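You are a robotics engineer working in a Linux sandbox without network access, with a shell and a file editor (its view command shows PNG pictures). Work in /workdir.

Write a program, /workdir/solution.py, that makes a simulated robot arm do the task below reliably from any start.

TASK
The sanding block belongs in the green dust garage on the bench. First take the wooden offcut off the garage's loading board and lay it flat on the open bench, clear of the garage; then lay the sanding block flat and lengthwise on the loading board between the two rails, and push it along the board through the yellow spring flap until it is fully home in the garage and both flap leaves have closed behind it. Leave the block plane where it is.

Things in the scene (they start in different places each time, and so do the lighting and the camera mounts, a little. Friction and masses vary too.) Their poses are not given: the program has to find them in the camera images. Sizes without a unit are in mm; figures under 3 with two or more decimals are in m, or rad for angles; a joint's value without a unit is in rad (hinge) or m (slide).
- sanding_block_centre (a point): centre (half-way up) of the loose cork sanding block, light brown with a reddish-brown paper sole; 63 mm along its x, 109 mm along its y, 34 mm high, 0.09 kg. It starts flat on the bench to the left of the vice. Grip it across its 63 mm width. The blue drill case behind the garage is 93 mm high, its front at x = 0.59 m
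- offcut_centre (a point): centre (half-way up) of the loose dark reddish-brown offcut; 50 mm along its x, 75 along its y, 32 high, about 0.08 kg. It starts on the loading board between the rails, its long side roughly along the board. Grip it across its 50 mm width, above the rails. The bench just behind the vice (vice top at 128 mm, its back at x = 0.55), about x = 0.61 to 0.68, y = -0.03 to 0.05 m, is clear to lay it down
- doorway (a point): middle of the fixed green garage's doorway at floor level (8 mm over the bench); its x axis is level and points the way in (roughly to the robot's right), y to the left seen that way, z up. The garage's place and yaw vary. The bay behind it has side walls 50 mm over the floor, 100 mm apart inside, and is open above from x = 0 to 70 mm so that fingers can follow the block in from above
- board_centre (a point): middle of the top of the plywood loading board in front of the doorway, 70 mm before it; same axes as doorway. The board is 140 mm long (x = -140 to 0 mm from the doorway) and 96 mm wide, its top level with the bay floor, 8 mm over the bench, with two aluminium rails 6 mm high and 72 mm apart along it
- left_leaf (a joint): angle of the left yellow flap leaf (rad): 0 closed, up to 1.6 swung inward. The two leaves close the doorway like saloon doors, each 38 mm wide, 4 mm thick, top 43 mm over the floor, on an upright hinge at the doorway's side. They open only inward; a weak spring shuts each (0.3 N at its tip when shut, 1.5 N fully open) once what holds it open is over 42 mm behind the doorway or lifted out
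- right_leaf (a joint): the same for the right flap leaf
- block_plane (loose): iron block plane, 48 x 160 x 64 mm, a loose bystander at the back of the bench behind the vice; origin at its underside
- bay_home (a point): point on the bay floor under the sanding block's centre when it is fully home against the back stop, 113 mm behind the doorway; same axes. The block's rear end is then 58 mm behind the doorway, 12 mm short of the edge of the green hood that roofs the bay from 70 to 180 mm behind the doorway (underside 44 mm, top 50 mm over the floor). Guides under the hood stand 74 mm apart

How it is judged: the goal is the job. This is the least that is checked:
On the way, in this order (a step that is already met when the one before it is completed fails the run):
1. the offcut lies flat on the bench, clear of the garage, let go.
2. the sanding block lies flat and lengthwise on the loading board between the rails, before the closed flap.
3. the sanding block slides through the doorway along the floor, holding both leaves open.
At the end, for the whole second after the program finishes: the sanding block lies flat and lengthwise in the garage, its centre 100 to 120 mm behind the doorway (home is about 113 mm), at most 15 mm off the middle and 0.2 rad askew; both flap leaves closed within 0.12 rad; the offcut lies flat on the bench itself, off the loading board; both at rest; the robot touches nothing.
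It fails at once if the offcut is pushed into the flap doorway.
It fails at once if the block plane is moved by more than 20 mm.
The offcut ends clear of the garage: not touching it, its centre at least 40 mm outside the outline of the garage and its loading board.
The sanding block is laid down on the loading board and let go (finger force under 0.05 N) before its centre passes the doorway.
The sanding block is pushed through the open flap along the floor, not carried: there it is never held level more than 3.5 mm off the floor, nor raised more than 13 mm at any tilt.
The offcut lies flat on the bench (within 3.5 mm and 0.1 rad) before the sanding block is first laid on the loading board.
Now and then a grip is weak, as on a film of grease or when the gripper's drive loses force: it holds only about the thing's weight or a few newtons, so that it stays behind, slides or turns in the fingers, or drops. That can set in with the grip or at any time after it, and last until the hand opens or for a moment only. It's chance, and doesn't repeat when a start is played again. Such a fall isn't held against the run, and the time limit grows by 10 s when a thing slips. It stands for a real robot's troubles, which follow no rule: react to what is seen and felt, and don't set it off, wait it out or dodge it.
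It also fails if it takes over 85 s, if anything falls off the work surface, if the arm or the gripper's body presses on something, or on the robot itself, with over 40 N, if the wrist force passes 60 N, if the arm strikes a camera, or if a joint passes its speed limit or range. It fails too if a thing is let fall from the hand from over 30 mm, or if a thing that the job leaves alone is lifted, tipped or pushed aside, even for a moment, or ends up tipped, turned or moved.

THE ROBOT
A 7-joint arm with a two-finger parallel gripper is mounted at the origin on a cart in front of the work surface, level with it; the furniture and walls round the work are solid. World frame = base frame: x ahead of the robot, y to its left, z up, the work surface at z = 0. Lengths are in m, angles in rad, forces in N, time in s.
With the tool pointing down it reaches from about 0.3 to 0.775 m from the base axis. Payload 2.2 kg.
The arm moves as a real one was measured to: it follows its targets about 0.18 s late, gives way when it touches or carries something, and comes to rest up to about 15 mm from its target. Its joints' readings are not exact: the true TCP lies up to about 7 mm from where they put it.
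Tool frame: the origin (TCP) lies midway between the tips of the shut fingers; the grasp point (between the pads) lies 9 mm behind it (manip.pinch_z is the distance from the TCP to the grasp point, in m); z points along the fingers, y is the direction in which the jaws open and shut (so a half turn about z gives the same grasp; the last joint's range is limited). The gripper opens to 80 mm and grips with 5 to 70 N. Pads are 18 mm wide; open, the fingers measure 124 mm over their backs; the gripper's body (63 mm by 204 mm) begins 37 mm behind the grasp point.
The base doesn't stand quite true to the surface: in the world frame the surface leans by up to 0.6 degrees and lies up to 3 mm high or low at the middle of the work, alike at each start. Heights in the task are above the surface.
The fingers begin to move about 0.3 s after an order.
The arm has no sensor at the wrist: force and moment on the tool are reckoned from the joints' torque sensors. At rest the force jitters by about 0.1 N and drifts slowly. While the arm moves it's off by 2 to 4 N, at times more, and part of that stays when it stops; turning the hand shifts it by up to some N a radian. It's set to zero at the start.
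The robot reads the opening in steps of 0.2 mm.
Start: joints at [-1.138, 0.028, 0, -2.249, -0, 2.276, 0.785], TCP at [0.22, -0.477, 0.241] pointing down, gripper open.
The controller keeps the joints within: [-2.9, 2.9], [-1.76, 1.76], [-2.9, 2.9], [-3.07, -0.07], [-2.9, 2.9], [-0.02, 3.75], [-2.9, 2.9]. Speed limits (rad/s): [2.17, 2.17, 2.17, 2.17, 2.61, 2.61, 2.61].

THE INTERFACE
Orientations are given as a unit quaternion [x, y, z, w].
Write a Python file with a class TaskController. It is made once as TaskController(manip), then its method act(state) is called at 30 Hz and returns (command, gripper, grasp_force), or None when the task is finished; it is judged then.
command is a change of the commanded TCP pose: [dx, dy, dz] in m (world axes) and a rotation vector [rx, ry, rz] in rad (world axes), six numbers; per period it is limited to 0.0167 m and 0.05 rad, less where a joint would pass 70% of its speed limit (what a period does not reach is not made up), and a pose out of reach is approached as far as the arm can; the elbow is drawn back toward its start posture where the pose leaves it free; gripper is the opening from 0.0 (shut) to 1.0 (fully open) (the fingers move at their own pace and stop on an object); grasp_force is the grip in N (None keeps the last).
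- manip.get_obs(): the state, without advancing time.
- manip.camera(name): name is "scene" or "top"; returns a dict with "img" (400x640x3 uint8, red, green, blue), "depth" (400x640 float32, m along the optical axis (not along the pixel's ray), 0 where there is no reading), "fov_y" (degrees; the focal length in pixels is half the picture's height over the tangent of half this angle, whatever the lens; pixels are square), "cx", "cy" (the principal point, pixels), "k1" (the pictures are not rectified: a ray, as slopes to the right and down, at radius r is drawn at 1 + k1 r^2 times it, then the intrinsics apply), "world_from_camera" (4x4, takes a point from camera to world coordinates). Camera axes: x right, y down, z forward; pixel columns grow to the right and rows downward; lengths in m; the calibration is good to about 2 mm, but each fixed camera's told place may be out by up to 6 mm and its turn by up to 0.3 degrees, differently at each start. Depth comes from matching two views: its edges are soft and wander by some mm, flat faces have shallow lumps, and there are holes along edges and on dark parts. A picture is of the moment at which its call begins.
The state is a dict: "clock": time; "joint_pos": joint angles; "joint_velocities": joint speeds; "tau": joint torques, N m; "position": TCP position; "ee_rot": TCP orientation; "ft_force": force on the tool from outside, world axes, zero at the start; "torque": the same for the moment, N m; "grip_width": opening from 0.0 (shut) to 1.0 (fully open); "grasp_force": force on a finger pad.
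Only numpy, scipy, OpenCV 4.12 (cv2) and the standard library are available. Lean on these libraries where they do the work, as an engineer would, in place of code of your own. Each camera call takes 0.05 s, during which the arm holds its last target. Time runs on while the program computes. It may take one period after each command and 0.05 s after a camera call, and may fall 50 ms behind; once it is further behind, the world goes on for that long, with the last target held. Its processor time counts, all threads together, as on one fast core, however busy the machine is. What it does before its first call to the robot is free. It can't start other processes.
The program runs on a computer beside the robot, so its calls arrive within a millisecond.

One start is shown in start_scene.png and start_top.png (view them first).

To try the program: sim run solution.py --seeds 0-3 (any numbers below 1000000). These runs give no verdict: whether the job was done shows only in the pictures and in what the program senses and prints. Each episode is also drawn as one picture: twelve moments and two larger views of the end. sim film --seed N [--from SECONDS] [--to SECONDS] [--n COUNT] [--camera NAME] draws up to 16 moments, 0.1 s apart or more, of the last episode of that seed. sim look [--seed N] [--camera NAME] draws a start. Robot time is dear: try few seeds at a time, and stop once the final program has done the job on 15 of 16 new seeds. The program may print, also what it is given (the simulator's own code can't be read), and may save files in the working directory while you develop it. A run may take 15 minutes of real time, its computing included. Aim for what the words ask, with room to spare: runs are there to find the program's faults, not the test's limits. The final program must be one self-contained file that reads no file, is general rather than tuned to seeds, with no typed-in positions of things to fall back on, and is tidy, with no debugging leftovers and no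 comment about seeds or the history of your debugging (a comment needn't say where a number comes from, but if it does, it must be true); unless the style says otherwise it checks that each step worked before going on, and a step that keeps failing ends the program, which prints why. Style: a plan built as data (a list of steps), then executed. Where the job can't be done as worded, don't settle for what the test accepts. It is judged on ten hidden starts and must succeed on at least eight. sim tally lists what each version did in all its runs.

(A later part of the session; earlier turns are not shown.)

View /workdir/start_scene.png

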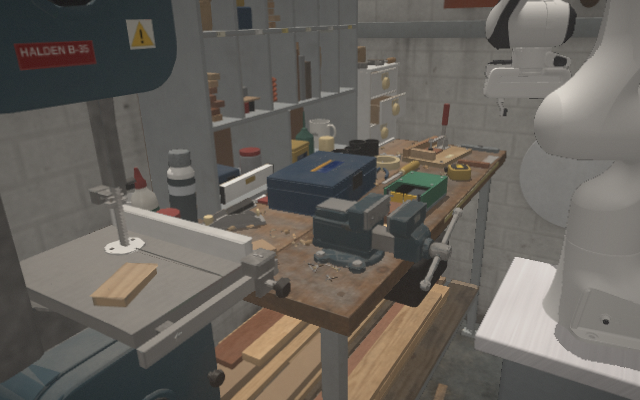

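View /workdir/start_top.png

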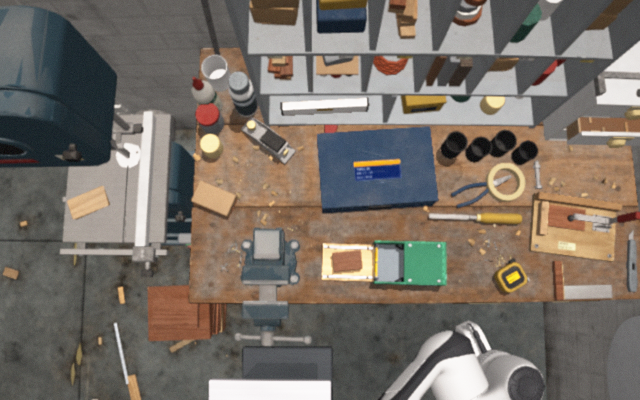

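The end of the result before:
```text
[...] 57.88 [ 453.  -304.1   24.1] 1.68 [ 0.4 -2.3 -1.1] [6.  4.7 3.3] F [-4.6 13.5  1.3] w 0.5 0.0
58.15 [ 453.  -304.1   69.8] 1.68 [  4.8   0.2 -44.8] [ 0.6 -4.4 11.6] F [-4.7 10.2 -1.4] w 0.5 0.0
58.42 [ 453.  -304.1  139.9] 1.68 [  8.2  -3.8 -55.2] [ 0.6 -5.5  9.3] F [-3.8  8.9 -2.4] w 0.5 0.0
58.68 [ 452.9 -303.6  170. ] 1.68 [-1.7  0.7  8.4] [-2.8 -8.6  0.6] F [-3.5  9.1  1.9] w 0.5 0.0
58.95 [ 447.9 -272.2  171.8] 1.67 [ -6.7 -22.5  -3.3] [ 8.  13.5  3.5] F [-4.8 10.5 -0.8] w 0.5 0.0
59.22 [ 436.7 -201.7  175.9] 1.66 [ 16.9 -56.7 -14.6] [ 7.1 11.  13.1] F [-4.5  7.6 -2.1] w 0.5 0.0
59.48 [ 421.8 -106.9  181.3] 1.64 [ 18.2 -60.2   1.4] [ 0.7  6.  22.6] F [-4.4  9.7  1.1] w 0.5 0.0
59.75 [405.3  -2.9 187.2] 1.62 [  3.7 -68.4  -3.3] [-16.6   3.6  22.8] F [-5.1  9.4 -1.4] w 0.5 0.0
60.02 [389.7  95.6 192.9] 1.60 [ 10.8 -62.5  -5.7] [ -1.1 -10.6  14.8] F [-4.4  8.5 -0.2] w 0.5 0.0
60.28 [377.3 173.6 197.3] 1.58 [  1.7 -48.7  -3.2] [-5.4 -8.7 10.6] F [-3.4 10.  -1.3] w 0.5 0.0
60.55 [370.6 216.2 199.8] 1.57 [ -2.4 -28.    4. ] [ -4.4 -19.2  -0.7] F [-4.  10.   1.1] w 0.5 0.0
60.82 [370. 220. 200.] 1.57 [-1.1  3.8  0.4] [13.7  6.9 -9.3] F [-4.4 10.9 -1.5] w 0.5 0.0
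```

```bash
cd /workdir; cat > model.py <<'E'
import numpy as np
from scipy.spatial.transform import Rotation as Ro
A=[0,0,0,.0825,-.0825,0,.088]; Dd=[.333,0,.316,0,.384,0,0]; AL=np.array([0,-1,1,1,-1,1,1])*np.pi/2
MS=[4.97,.65,3.23,3.59,1.23,1.67,1.5]; COM=np.array([[.004,.002,-.05],[0,-.03,0],[.027,.039,-.066],[-.053,.104,.027],[-.012,.041,-.038],[.06,-.014,-.01],[0,0,.11]])
IN=[.02,.01,.025,.025,.02,.004,.006]
def fk(q,mass=False):
    T=np.eye(4); Z=[];O=[];C=[]
    for i in range(7):
        c,s,ca,sa=np.cos(q[i]),np.sin(q[i]),np.cos(AL[i]),np.sin(AL[i])
        T=T@np.array([[c,-s,0,A[i]],[s*ca,c*ca,-sa,-sa*Dd[i]],[s*sa,c*sa,ca,ca*Dd[i]],[0,0,0,1]])
        Z.append(T[:3,2]);O.append(T[:3,3]);C.append(T[:3,:3]@COM[i]+T[:3,3])
    Z,O,C=map(np.array,(Z,O,C))
    p=T[:3,3]+T[:3,2]*(.107+.1124); R=T[:3,:3]@Ro.from_euler('z',-np.pi/4).as_matrix()
    J=np.vstack([np.cross(Z,p-O).T,Z.T])
    if not mass: return p,R,J
    M=np.zeros((7,7)); V=np.cross(Z[None],C[:,None]-O[None])*np.tri(7)[...,None]
    for i in range(7): W=Z*np.tri(7)[i][:,None]; M+=MS[i]*V[i]@V[i].T+IN[i]*W@W.T
    return p,R,J,M
Q0=np.array([-1.138,0.028,0,-2.249,0,2.276,.785])
def ik(q,p,R):
    for _ in range(2):
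        pp,RR,J=fk(q); Jp=np.linalg.pinv(J)
        q=q+Jp@np.r_[p-pp,Ro.from_matrix(R@RR.T).as_rotvec()]+.03*(np.eye(7)-Jp@J)@(Q0-q)
    return q
if __name__=='__main__':
    np.set_printoptions(precision=1,suppress=True,linewidth=200)
    L=np.load('dyn.npy'); q=Q0.copy()
    for i,r in enumerate(L):
        qm=r[14:21]; p,R,J=fk(qm); Rc=Ro.from_rotvec(r[7:10]).inv().as_matrix()@R
        q=ik(q,r[1:4],Rc)
        if i%8==0: print('%.1f'%r[0],(p-r[4:7])*1e3,(np.linalg.pinv(J)@np.r_[r[1:4]-r[4:7],-r[7:10]])*1e3,(qm-L[max(i-1,0),14:21])*3e4,'q3 %.3f %.3f'%(q[2],qm[2]))
E
python3 model.py
python3 -c "
import pickle,numpy as np
for t in ('442_246','446_321'):
  L,V=pickle.load(open(f'logs/{t}.pk','rb')); n=np.linalg.norm(L[:,11:14],axis=1)
  for i in np.argsort(-n)[:5]: print(L[i,0],L[i,11:14])"
```

```text
0.0 [ 0.  -0.  -0.2] [-0.2  2.2 -0.2 -0.   0.   0.5 -1.6] [0. 0. 0. 0. 0. 0. 0.] q3 -0.000 0.000
0.3 [ 0.  -0.  -0.2] [  6.4   1.1   8.1  -5.1  -0.3   4.6 -70. ] [ 7.2 -0.3 20.   0.   0.2 -0.  -9.7] q3 0.009 0.001
0.5 [ 0.  -0.  -0.2] [  12.8    0.    16.8  -15.3   -0.9   13.6 -161. ] [  63.4   -0.1   68.3    0.1    0.3   -0.4 -445.7] q3 0.031 0.015
0.8 [ 0.   0.  -0.2] [  17.5    2.6   23.   -22.2   -2.3   25.5 -224.6] [ 100.9    0.1   98.5  -22.7   -0.4    0.  -757.2] q3 0.062 0.038
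1.1 [-0.   0.  -0.2] [  20.8   11.    27.6  -18.5   -5.3   35.2 -266.3] [ 131.5   17.2  117.5  -21.8   -0.5   34.7 -972.3] q3 0.102 0.067
1.3 [-0.   0.  -0.2] [  20.8   19.7   30.8   -9.   -10.2   33.7 -288. ] [  149.7    53.3   127.3     0.1    -0.3    55.2 -1103.2] q3 0.149 0.100
1.6 [ 0.   0.  -0.2] [  18.4   31.5   32.4    9.2  -16.8   25.8 -289.3] [  153.2    63.8   127.6     0.2   -20.     66.9 -1143.9] q3 0.202 0.134
1.9 [ 0.   0.  -0.2] [  14.4   46.8   31.4   35.1  -20.7   13.5 -272.2] [  145.5    71.9   118.     10.5   -38.     63.9 -1101.5] q3 0.261 0.167
2.1 [ 0.   0.  -0.2] [   8.9   54.3   28.    47.5  -23.5    7.2 -236.5] [ 129.8  114.7   93.8   98.1  -45.7   13.9 -980.1] q3 0.321 0.195
2.4 [-0.   0.  -0.2] [   3.7   50.    21.6   45.6  -23.9    5.  -182.1] [ 112.3  117.    56.2  108.1  -41.2    0.2 -778.6] q3 0.376 0.215
2.7 [-0.   0.  -0.2] [  -0.3   38.3   10.9   36.   -20.4    3.7 -109.5] [  95.5   82.7    2.7   80.   -19.5    0.  -496.5] q3 0.415 0.222
2.9 [ 0.   0.  -0.2] [ -3.1  24.9  -1.   23.7 -16.6   3.4 -41.2] [  31.5   27.9   -0.3   27.9    0.2   -0.2 -135.2] q3 0.434 0.222
3.2 [ 0.   0.  -0.2] [ -3.   22.6  -2.1  21.  -13.1   3.6 -28.4] [ 58.    0.1 -65.2   3.3   0.1  -0.2 -27.8] q3 0.445 0.211
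3.5 [-0.   0.  -0.2] [ -3.3  21.9  -1.3  20.4  -8.4   3.8 -28. ] [ 64.1   0.1 -65.    1.3  -0.3   0.2  -6.7] q3 0.452 0.193
3.7 [-0.   0.  -0.2] [ -2.4  53.5  -3.    6.  -13.7  50.3 -23.4] [ 63.2  40.  -63.7  -0.1  -0.   40.    0.1] q3 0.454 0.176
4.0 [ 0.   0.  -0.2] [  0.2  75.3  -6.7 -11.7 -26.3  89.2 -15.2] [ 69.6 284.7 -76.8   0.    0.  274.2  -0.2] q3 0.460 0.157
4.3 [ 0.   0.  -0.2] [  1.8  35.2  -7.3  -9.7 -25.9  52.5 -12.8] [ 62.9 288.6 -73.4  -0.1 -23.2 268.   -0.1] q3 0.483 0.137
4.5 [-0.   0.  -0.2] [ -0.5  -1.4  -4.3  -8.3 -18.7  17.5 -16.4] [ 45.4  16.5 -43.2  -0.   -0.   23.4   0.2] q3 0.514 0.122
4.8 [-0.   0.  -0.2] [ -2.8  -1.7  -2.8  -8.3 -14.   15.8 -19.5] [ 36.4   0.  -35.8  -0.2  -0.1   3.1  -0.1] q3 0.534 0.112
5.1 [-0.   0.  -0.2] [ -3.9  -0.9  -0.9  -6.6 -10.1  14.9 -21.7] [ 32.7  -0.3 -32.9   0.2  -0.1   1.   -0.3] q3 0.547 0.103
5.3 [-0.   0.  -0.2] [ -0.7  10.3   1.2  11.9  -7.9   7.3 -17. ] [ 40.1   0.4 -26.3  -0.2   0.1   2.9  -0.1] q3 0.553 0.095
5.6 [-0.   0.  -0.2] [ 2.4 28.2  1.3 38.2 -6.  -4.3 -8.8] [ 56.3   0.  -22.   32.1  -0.1  -0.   -0.3] q3 0.556 0.089
5.9 [ 0.  -0.  -0.2] [  3.2  40.1   0.2  50.   -3.5 -15.1  -1.8] [ 55.7  47.  -21.   82.9  -0.1  -0.2   0.1] q3 0.556 0.083
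6.1 [ 0.  -0.  -0.2] [  1.   32.1  -0.6  41.9  -0.  -20.9   0.1] [ 43.8  61.1 -21.4  79.4   0.   -6.8  -0.1] q3 0.557 0.077
6.4 [ 0.  -0.  -0.2] [ -2.2  22.2  -0.1  29.2   3.6 -18.1  -2.4] [ 23.2  15.7 -22.3  22.4  -0.   -7.2  -0.2] q3 0.559 0.072
6.7 [ 0.  -0.  -0.2] [ -3.3  21.2   1.4  27.5   6.3 -17.2  -4.2] [ 17.7  -0.1 -19.1   2.   -0.1  -1.4   0.1] q3 0.560 0.066
6.9 [ 0.  -0.  -0.2] [ -7.4  13.8   2.   15.3   9.5 -12.3 -10. ] [ 14.1  -0.3 -18.4  -0.1   0.4  -0.6  -0.2] q3 0.563 0.061
7.2 [ 0.  -0.  -0.2] [-13.3  -3.1   3.5 -12.4  13.1  -0.9 -20.6] [  0.    0.2 -25.5   0.   -0.1  -1.7   0.1] q3 0.567 0.055
7.5 [-0.  -0.  -0.2] [-18.3 -21.8   6.4 -40.2  16.7  11.6 -32.5] [ -0.4   0.3 -30.6 -31.5   0.   -0.3   0.1] q3 0.570 0.048
7.7 [-0.  -0.  -0.2] [-20.7 -33.6   9.3 -48.8  19.2  20.  -40.9] [ -0.2 -12.8 -26.1 -51.2   0.4   0.1  -4. ] q3 0.573 0.040
8.0 [-0.  -0.  -0.2] [-18.3 -27.3  10.6 -38.7  19.6  21.  -39.5] [ -0.4 -32.2 -10.5 -36.4   6.9  -0.2 -13.2] q3 0.572 0.035
8.3 [-0.  -0.  -0.2] [-17.3 -23.2  10.4 -34.5  18.9  20.9 -38.4] [-0.1 -4.4 -1.1 -4.9  3.8  0.1 -4.1] q3 0.572 0.034
8.5 [-0.  -0.  -0.2] [-18.3 -21.    9.7 -30.7  18.6  19.6 -40. ] [ 0.1  0.2 -2.9 -0.   3.7 -0.1 -4.7] q3 0.570 0.034
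8.8 [-0.  -0.  -0.2] [-23.3 -11.2   8.2 -14.4  19.8  13.4 -47.7] [  0.1  -0.2 -26.5  -0.2   9.1  -0.4 -32. ] q3 0.565 0.030
9.1 [-0.  -0.  -0.2] [-27.    2.2   8.2   7.7  22.4   4.9 -53.7] [  0.1  -0.3 -42.9   0.1  12.8  -0.3 -51.5] q3 0.559 0.020
9.3 [-0.  -0.  -0.2] [-27.4  13.9   9.2  23.7  24.5  -2.6 -54.7] [-25.4   0.3 -21.5  28.8   9.2  -0.3 -52.7] q3 0.555 0.011
9.6 [-0.  -0.  -0.2] [-22.6  18.4  11.   23.5  24.1  -5.5 -48. ] [-20.   -0.1  -8.2  20.4   5.5   0.  -32.3] q3 0.553 0.007
9.9 [-0.  -0.  -0.2] [-20.6  18.4  11.4  21.7  23.6  -5.6 -44.7] [ 0.1  0.3  0.6  0.3 -0.4 -0.1 -1.9] q3 0.554 0.007
10.1 [-0.  -0.  -0.2] [-20.5  21.2  11.3  21.6  23.4  -2.8 -44.4] [-0.2  0.  -0.1  0.2  0.6 -0.1 -0.4] q3 0.552 0.007
10.4 [-0.  -0.  -0.2] [-19.9  60.5  10.3  20.6  21.   42.  -42.1] [ 0.  65.8  0.1 -0.   1.7 19.3 -0.9] q3 0.529 0.007
10.7 [-0.  -0.  -0.2] [-21.2  52.8  11.3  24.7  18.4  35.2 -40.5] [ -0.  208.7   0.1   0.4   0.2 192.9   0.2] q3 0.518 0.007
10.9 [-0.  -0.  -0.2] [-22.4  18.3  12.9  22.6  17.5   5.9 -40.2] [-0.3 42.4 -1.2 21.8  0.2 20.5 -0.2] q3 0.527 0.007
11.2 [-0.  -0.  -0.2] [-22.2  28.2  12.7  20.1  17.1  15.2 -39.8] [ 0.1  0.4 -0.1  0.1  0.  -0.1 -0. ] q3 0.525 0.007
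11.5 [-0.  -0.  -0.2] [-22.3  34.1  12.6  21.7  16.5  20.2 -39.3] [-0.  42.4 -0.1  0.1 -0.1 40.   0.2] q3 0.522 0.007
11.7 [-0.  -0.  -0.2] [-22.5  33.9  12.9  23.8  15.7  18.4 -38.8] [-0.1 46.7 -0.2  0.6  0.  45.   0. ] q3 0.518 0.006
12.0 [-0.  -0.  -0.2] [-22.7  34.4  13.1  24.9  14.9  18.  -38.3] [ 0.2 45.  -0.6  7.  -0.2 38.   0. ] q3 0.514 0.006
12.3 [-0.  -0.  -0.2] [-22.8  34.9  13.3  25.3  14.1  18.  -37.7] [-0.1 46.9 -0.2  8.3  0.2 37.9  0.1] q3 0.510 0.006
12.5 [-0.  -0.  -0.2] [-22.7  41.9  13.1  26.   13.6  23.2 -37. ] [ 0.1 -0.  -0.2 -0.  -0.1 -0.4 -1.5] q3 0.504 0.006
12.8 [-0.  -0.  -0.2] [-22.4  54.6  12.8  28.4  13.2  33.6 -36.4] [-0.1  0.5  0.2  0.1 -0.1 -0.1 -1. ] q3 0.499 0.006
13.1 [-0.  -0.  -0.2] [-22.1  67.2  12.4  30.7  12.8  43.9 -35.7] [-0.2  0.8 -0.3 -0.1  0.7  0.7 -1.5] q3 0.494 0.006
13.3 [-0.  -0.  -0.2] [-22.   68.7  12.2  31.   12.7  45.1 -35.3] [ 0.3 -0.   0.1  0.1  0.6 -0.2 -1.1] q3 0.495 0.006
13.6 [-0.  -0.  -0.2] [-21.9  68.7  12.2  31.   12.7  45.1 -35.2] [-0.  -0.1 -0.2 -0.3  0.4  0.2 -0.6] q3 0.496 0.006
13.9 [-0.  -0.  -0.2] [-22.8  21.5  13.4  22.4  14.2   6.5 -36.8] [ 0.2  0.   0.2 -0.3  0.  -0.4  0. ] q3 0.528 0.006
14.1 [-0.  -0.  -0.2] [ -25.5 -151.9   18.   -15.    21.  -137.5  -43.5] [  -0.2 -198.7   -3.1   70.6   -0.4 -228.8    0. ] q3 0.631 0.006
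14.4 [-0.  -0.  -0.2] [ -19.1 -129.7   12.8   -3.    29.9 -133.9  -49.5] [   0.  -693.1   -0.1  113.7    7.1 -769.9   -5.8] q3 0.650 0.006
14.7 [ 0.  -0.  -0.2] [-10.4  -0.4   5.2  -2.6  27.3 -13.8 -42.7] [  -0.1 -258.7    0.2    0.1    8.6 -241.5  -10. ] q3 0.591 0.006
14.9 [-0.  -0.  -0.2] [  18.9  -71.7   21.9 -110.1   20.8   29.9   12. ] [ 40.   -3.1  25.1 -77.7  11.8  -0.2  -0.1] q3 0.566 0.007
15.2 [-0.   0.  -0.2] [  50.  -173.4   40.3 -230.9   15.9   74.9   94.9] [ 213.9 -353.6  163.6 -503.6   17.1   93.6  296.2] q3 0.540 0.034
15.5 [-0.   0.  -0.2] [  66.5 -197.    65.6 -246.8   36.1   75.   133.5] [ 363.3 -590.8  313.6 -707.1  103.1  105.   574.1] q3 0.492 0.100
15.7 [-0.   0.  -0.2] [  86.5 -165.6   91.4 -184.1   69.    50.5  154.7] [ 514.8 -539.   435.3 -567.9  256.9   42.3  730.8] q3 0.477 0.203
16.0 [-0.   0.  -0.2] [ 91.8 -91.3 101.2 -87.4  76.3  28.9 162.9] [ 594.6 -287.6  458.8 -235.8  264.9    1.3  830.6] q3 0.517 0.325
16.3 [-0.  -0.  -0.2] [ 61.7 -13.3  85.6  -8.1  46.   18.4 143.2] [498.6  -1.9 352.   -0.3  82.9  62.8 789.9] q3 0.582 0.434
16.5 [ 0.  -0.  -0.2] [18.6 39.  44.8 35.8 13.5  7.6 82.8] [334.6  32.5 146.7  87.3   0.1  11.7 525.7] q3 0.621 0.500
16.8 [ 0.  -0.  -0.2] [-6.3 28.5  6.1 16.4 -5.3  9.2 20.2] [130.6  77.1 -53.7  49.5  -0.1  10.  125. ] q3 0.612 0.505
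17.1 [-0.   0.  -0.2] [ -4.9  19.1   8.1  11.9 -13.    8.3  19.3] [ 142.5   35.  -171.4    5.3  -49.4    5.8   28.3] q3 0.606 0.466
4.825 [-27.46362303  29.8867043   47.01731198]
18.5917 [-29.27859543  20.82666005  47.44468125]
32.8167 [-16.96249878   9.64301746  29.13254943]
43.75 [-10.04246177  11.99083298  21.98955718]
57.7833 [-5.96233729 20.63209673  3.95361005]
4.7417 [-33.13064341  11.62048203  68.08549818]
18.0083 [-24.06469958  -3.69906193  41.09570402]
42.5917 [-10.61103972 -12.47689101  11.52895087]
17.5083 [ -5.58114847 -18.87015148  -2.24077487]
12.4417 [-15.01351651 -10.69522255   6.85469905]
```

```bash
cd /workdir; cat > fit.py <<'E'
from model import *
from scipy.optimize import least_squares
np.set_printoptions(precision=3,suppress=True,linewidth=200)
L=np.load('dyn.npy'); Qm=L[:,14:21]
def tgt(rate):
    q=Q0.copy(); out=[]
    for r in L:
        p,R,J=fk(r[14:21]); Rc=Ro.from_rotvec(r[7:10]).inv().as_matrix()@R
        for k in range(3):
            pp,RR,J=fk(q); Jp=np.linalg.pinv(J)
            q=q+Jp@np.r_[r[1:4]-pp,Ro.from_matrix(Rc@RR.T).as_rotvec()]+(k==0)*rate*(np.eye(7)-Jp@J)@(Q0-q)
        out.append(q)
    return np.array(out)
ok=(L[:,0]<12.35)|(L[:,0]>14.3)
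def sim(qc,P,q0):
    T,b,tm,d=P; t=np.arange(len(qc))/30; h=1/240
    u=np.interp(np.arange(len(qc)*8)*h-d,t,qc); q=q0; v=0; o=[]
    for x in u:
        o.append(q); f=(x-q)/T; vv=(v*tm+h*f); vv=np.sign(vv)*max(abs(vv)-h*b/T,0); v=vv/(tm+h); q+=v*h
    return np.array(o[::8])
for rate in (0.01,.02,.03,.05,.1):
    Qc=tgt(rate); print(rate, (Qc-Qm)[::60,2])
    for j in (range(7) if rate==.03 else (0,2)):
        r=least_squares(lambda P:(sim(Qc[:,j],P,Qm[0,j])-Qm[:,j])[ok],[.12,.02,.03,.03],bounds=([.02,0,0.001,-.03],[.5,.06,.3,.2]),x_scale=[.1,.02,.03,.03],max_nfev=25)
        print('  ',j+1,r.x,'rms %.1f'%(1e3*np.sqrt(np.mean(r.fun**2))))
E
python3 fit.py
```

```text
0.01 [-0.     0.085  0.209  0.359  0.466  0.506  0.464  0.545  0.555]
   1 [ 0.02   0.06   0.001 -0.03 ] rms 383.5
   3 [0.5   0.06  0.001 0.2  ] rms 337.6
0.02 [-0.     0.092  0.244  0.421  0.518  0.54   0.491  0.569  0.442]
   1 [ 0.02   0.06   0.001 -0.03 ] rms 385.3
   3 [0.5   0.06  0.001 0.2  ] rms 359.9
0.03 [-0.     0.097  0.267  0.45   0.532  0.545  0.499  0.574  0.35 ]
   1 [ 0.02   0.06   0.001 -0.03 ] rms 383.5
   2 [ 0.214  0.06   0.001 -0.03 ] rms 37.6
   3 [0.5   0.06  0.001 0.2  ] rms 365.9
   4 [0.157 0.028 0.001 0.129] rms 8.9
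   5 [ 0.5    0.06   0.001 -0.03 ] rms 209.8
   6 [ 0.27   0.005  0.133 -0.03 ] rms 29.5
   7 [0.125 0.06  0.218 0.01 ] rms 136.6
0.05 [-0.     0.105  0.293  0.472  0.537  0.547  0.506  0.575  0.232]
   1 [ 0.02   0.06   0.001 -0.03 ] rms 381.4
   3 [0.5   0.06  0.001 0.2  ] rms 370.7
0.1 [-0.     0.119  0.321  0.481  0.537  0.547  0.511  0.573  0.114]
   1 [ 0.02   0.06   0.001 -0.03 ] rms 380.5
   3 [0.5   0.06  0.001 0.2  ] rms 371.4
```

```bash
cd /workdir; sed -i 's/@(Q0-q)/@(-q*np.eye(7)[2])/' model.py fit.py; sed -i 's/for rate in .*/for rate in (.03,.06,.1,.2):/; s/rate==.03/rate in (.06,.1)/' fit.py; python3 fit.py
```

```text
0.03 [-0.     0.005 -0.052 -0.027 -0.013 -0.003 -0.005 -0.005  0.077]
   1 [ 0.189  0.022  0.005 -0.018] rms 8.0
   3 [ 0.174  0.013  0.207 -0.03 ] rms 14.7
0.06 [-0.    -0.041 -0.119 -0.067 -0.036 -0.012 -0.007 -0.007  0.017]
   1 [ 0.318  0.059  0.001 -0.03 ] rms 28.1
   2 [0.135 0.019 0.088 0.118] rms 11.5
   3 [ 0.164  0.029  0.3   -0.026] rms 57.6
   4 [0.205 0.02  0.001 0.103] rms 7.9
   5 [0.133 0.019 0.258 0.034] rms 24.4
   6 [0.122 0.017 0.065 0.091] rms 7.8
   7 [0.172 0.053 0.001 0.028] rms 7.8
0.1 [-0.    -0.08  -0.147 -0.075 -0.038 -0.01  -0.007 -0.006 -0.044]
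   1 [ 0.5    0.06   0.001 -0.03 ] rms 39.1
   2 [0.141 0.019 0.093 0.11 ] rms 11.8
   3 [0.145 0.026 0.3   0.116] rms 89.4
   4 [0.208 0.02  0.001 0.101] rms 8.0
   5 [0.129 0.013 0.208 0.126] rms 34.4
   6 [0.119 0.017 0.064 0.095] rms 7.8
   7 [ 0.214  0.057  0.001 -0.009] rms 8.1
0.2 [-0.    -0.125 -0.157 -0.078 -0.036 -0.008 -0.006 -0.006 -0.139]
   1 [0.5   0.06  0.001 0.064] rms 53.2
   3 [0.192 0.02  0.285 0.179] rms 123.7
```

```bash
cd /workdir; sed -i 's/for rate in .*/for rate in (.015,.02,.025,.03):/; s/rate in (.06,.1)/True/; s/^ok=.*/ok=((L[:,0]<12.35)|(L[:,0]>14.3))\&(L[:,0]<15.1)\&(L[:,0]>3.2)/' fit.py; python3 fit.py
```

```text
0.015 [-0.     0.038  0.022  0.043  0.048  0.042  0.025  0.021  0.133]
   1 [ 0.02   0.     0.001 -0.03 ] rms 44.3
   2 [0.135 0.025 0.184 0.031] rms 3.8
   3 [ 0.02  0.    0.3  -0.03] rms 37.4
   4 [0.499 0.015 0.001 0.046] rms 7.9
   5 [ 0.323  0.045  0.001 -0.03 ] rms 10.0
   6 [0.144 0.016 0.083 0.057] rms 5.1
   7 [ 0.182  0.033  0.143 -0.03 ] rms 3.0
0.02 [-0.     0.026 -0.007  0.013  0.019  0.018  0.008  0.006  0.108]
   1 [ 0.046  0.     0.3   -0.03 ] rms 20.2
   2 [0.136 0.025 0.187 0.027] rms 4.2
   3 [ 0.048  0.     0.3   -0.03 ] rms 13.0
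   4 [0.499 0.015 0.001 0.046] rms 7.9
   5 [ 0.5    0.019  0.001 -0.03 ] rms 3.5
   6 [0.139 0.016 0.08  0.064] rms 5.1
   7 [ 0.179  0.042  0.161 -0.03 ] rms 1.8
0.025 [-0.     0.015 -0.032 -0.01  -0.     0.005 -0.    -0.002  0.091]
   1 [0.135 0.009 0.001 0.052] rms 6.1
   2 [0.137 0.025 0.189 0.025] rms 4.5
   3 [ 0.451  0.     0.198 -0.03 ] rms 3.9
   4 [0.499 0.015 0.001 0.046] rms 8.0
   5 [0.02  0.023 0.3   0.197] rms 4.9
   6 [0.136 0.016 0.077 0.069] rms 5.1
   7 [ 0.205  0.047  0.164 -0.03 ] rms 1.3
0.03 [-0.     0.005 -0.052 -0.027 -0.013 -0.003 -0.005 -0.005  0.077]
   1 [ 0.366  0.019  0.001 -0.03 ] rms 5.0
   2 [0.139 0.025 0.191 0.022] rms 4.7
   3 [0.5   0.006 0.186 0.2  ] rms 5.5
   4 [0.499 0.015 0.001 0.046] rms 8.0
   5 [0.134 0.022 0.299 0.183] rms 10.7
   6 [0.134 0.016 0.075 0.071] rms 5.1
   7 [ 0.221  0.05   0.165 -0.03 ] rms 1.3
```

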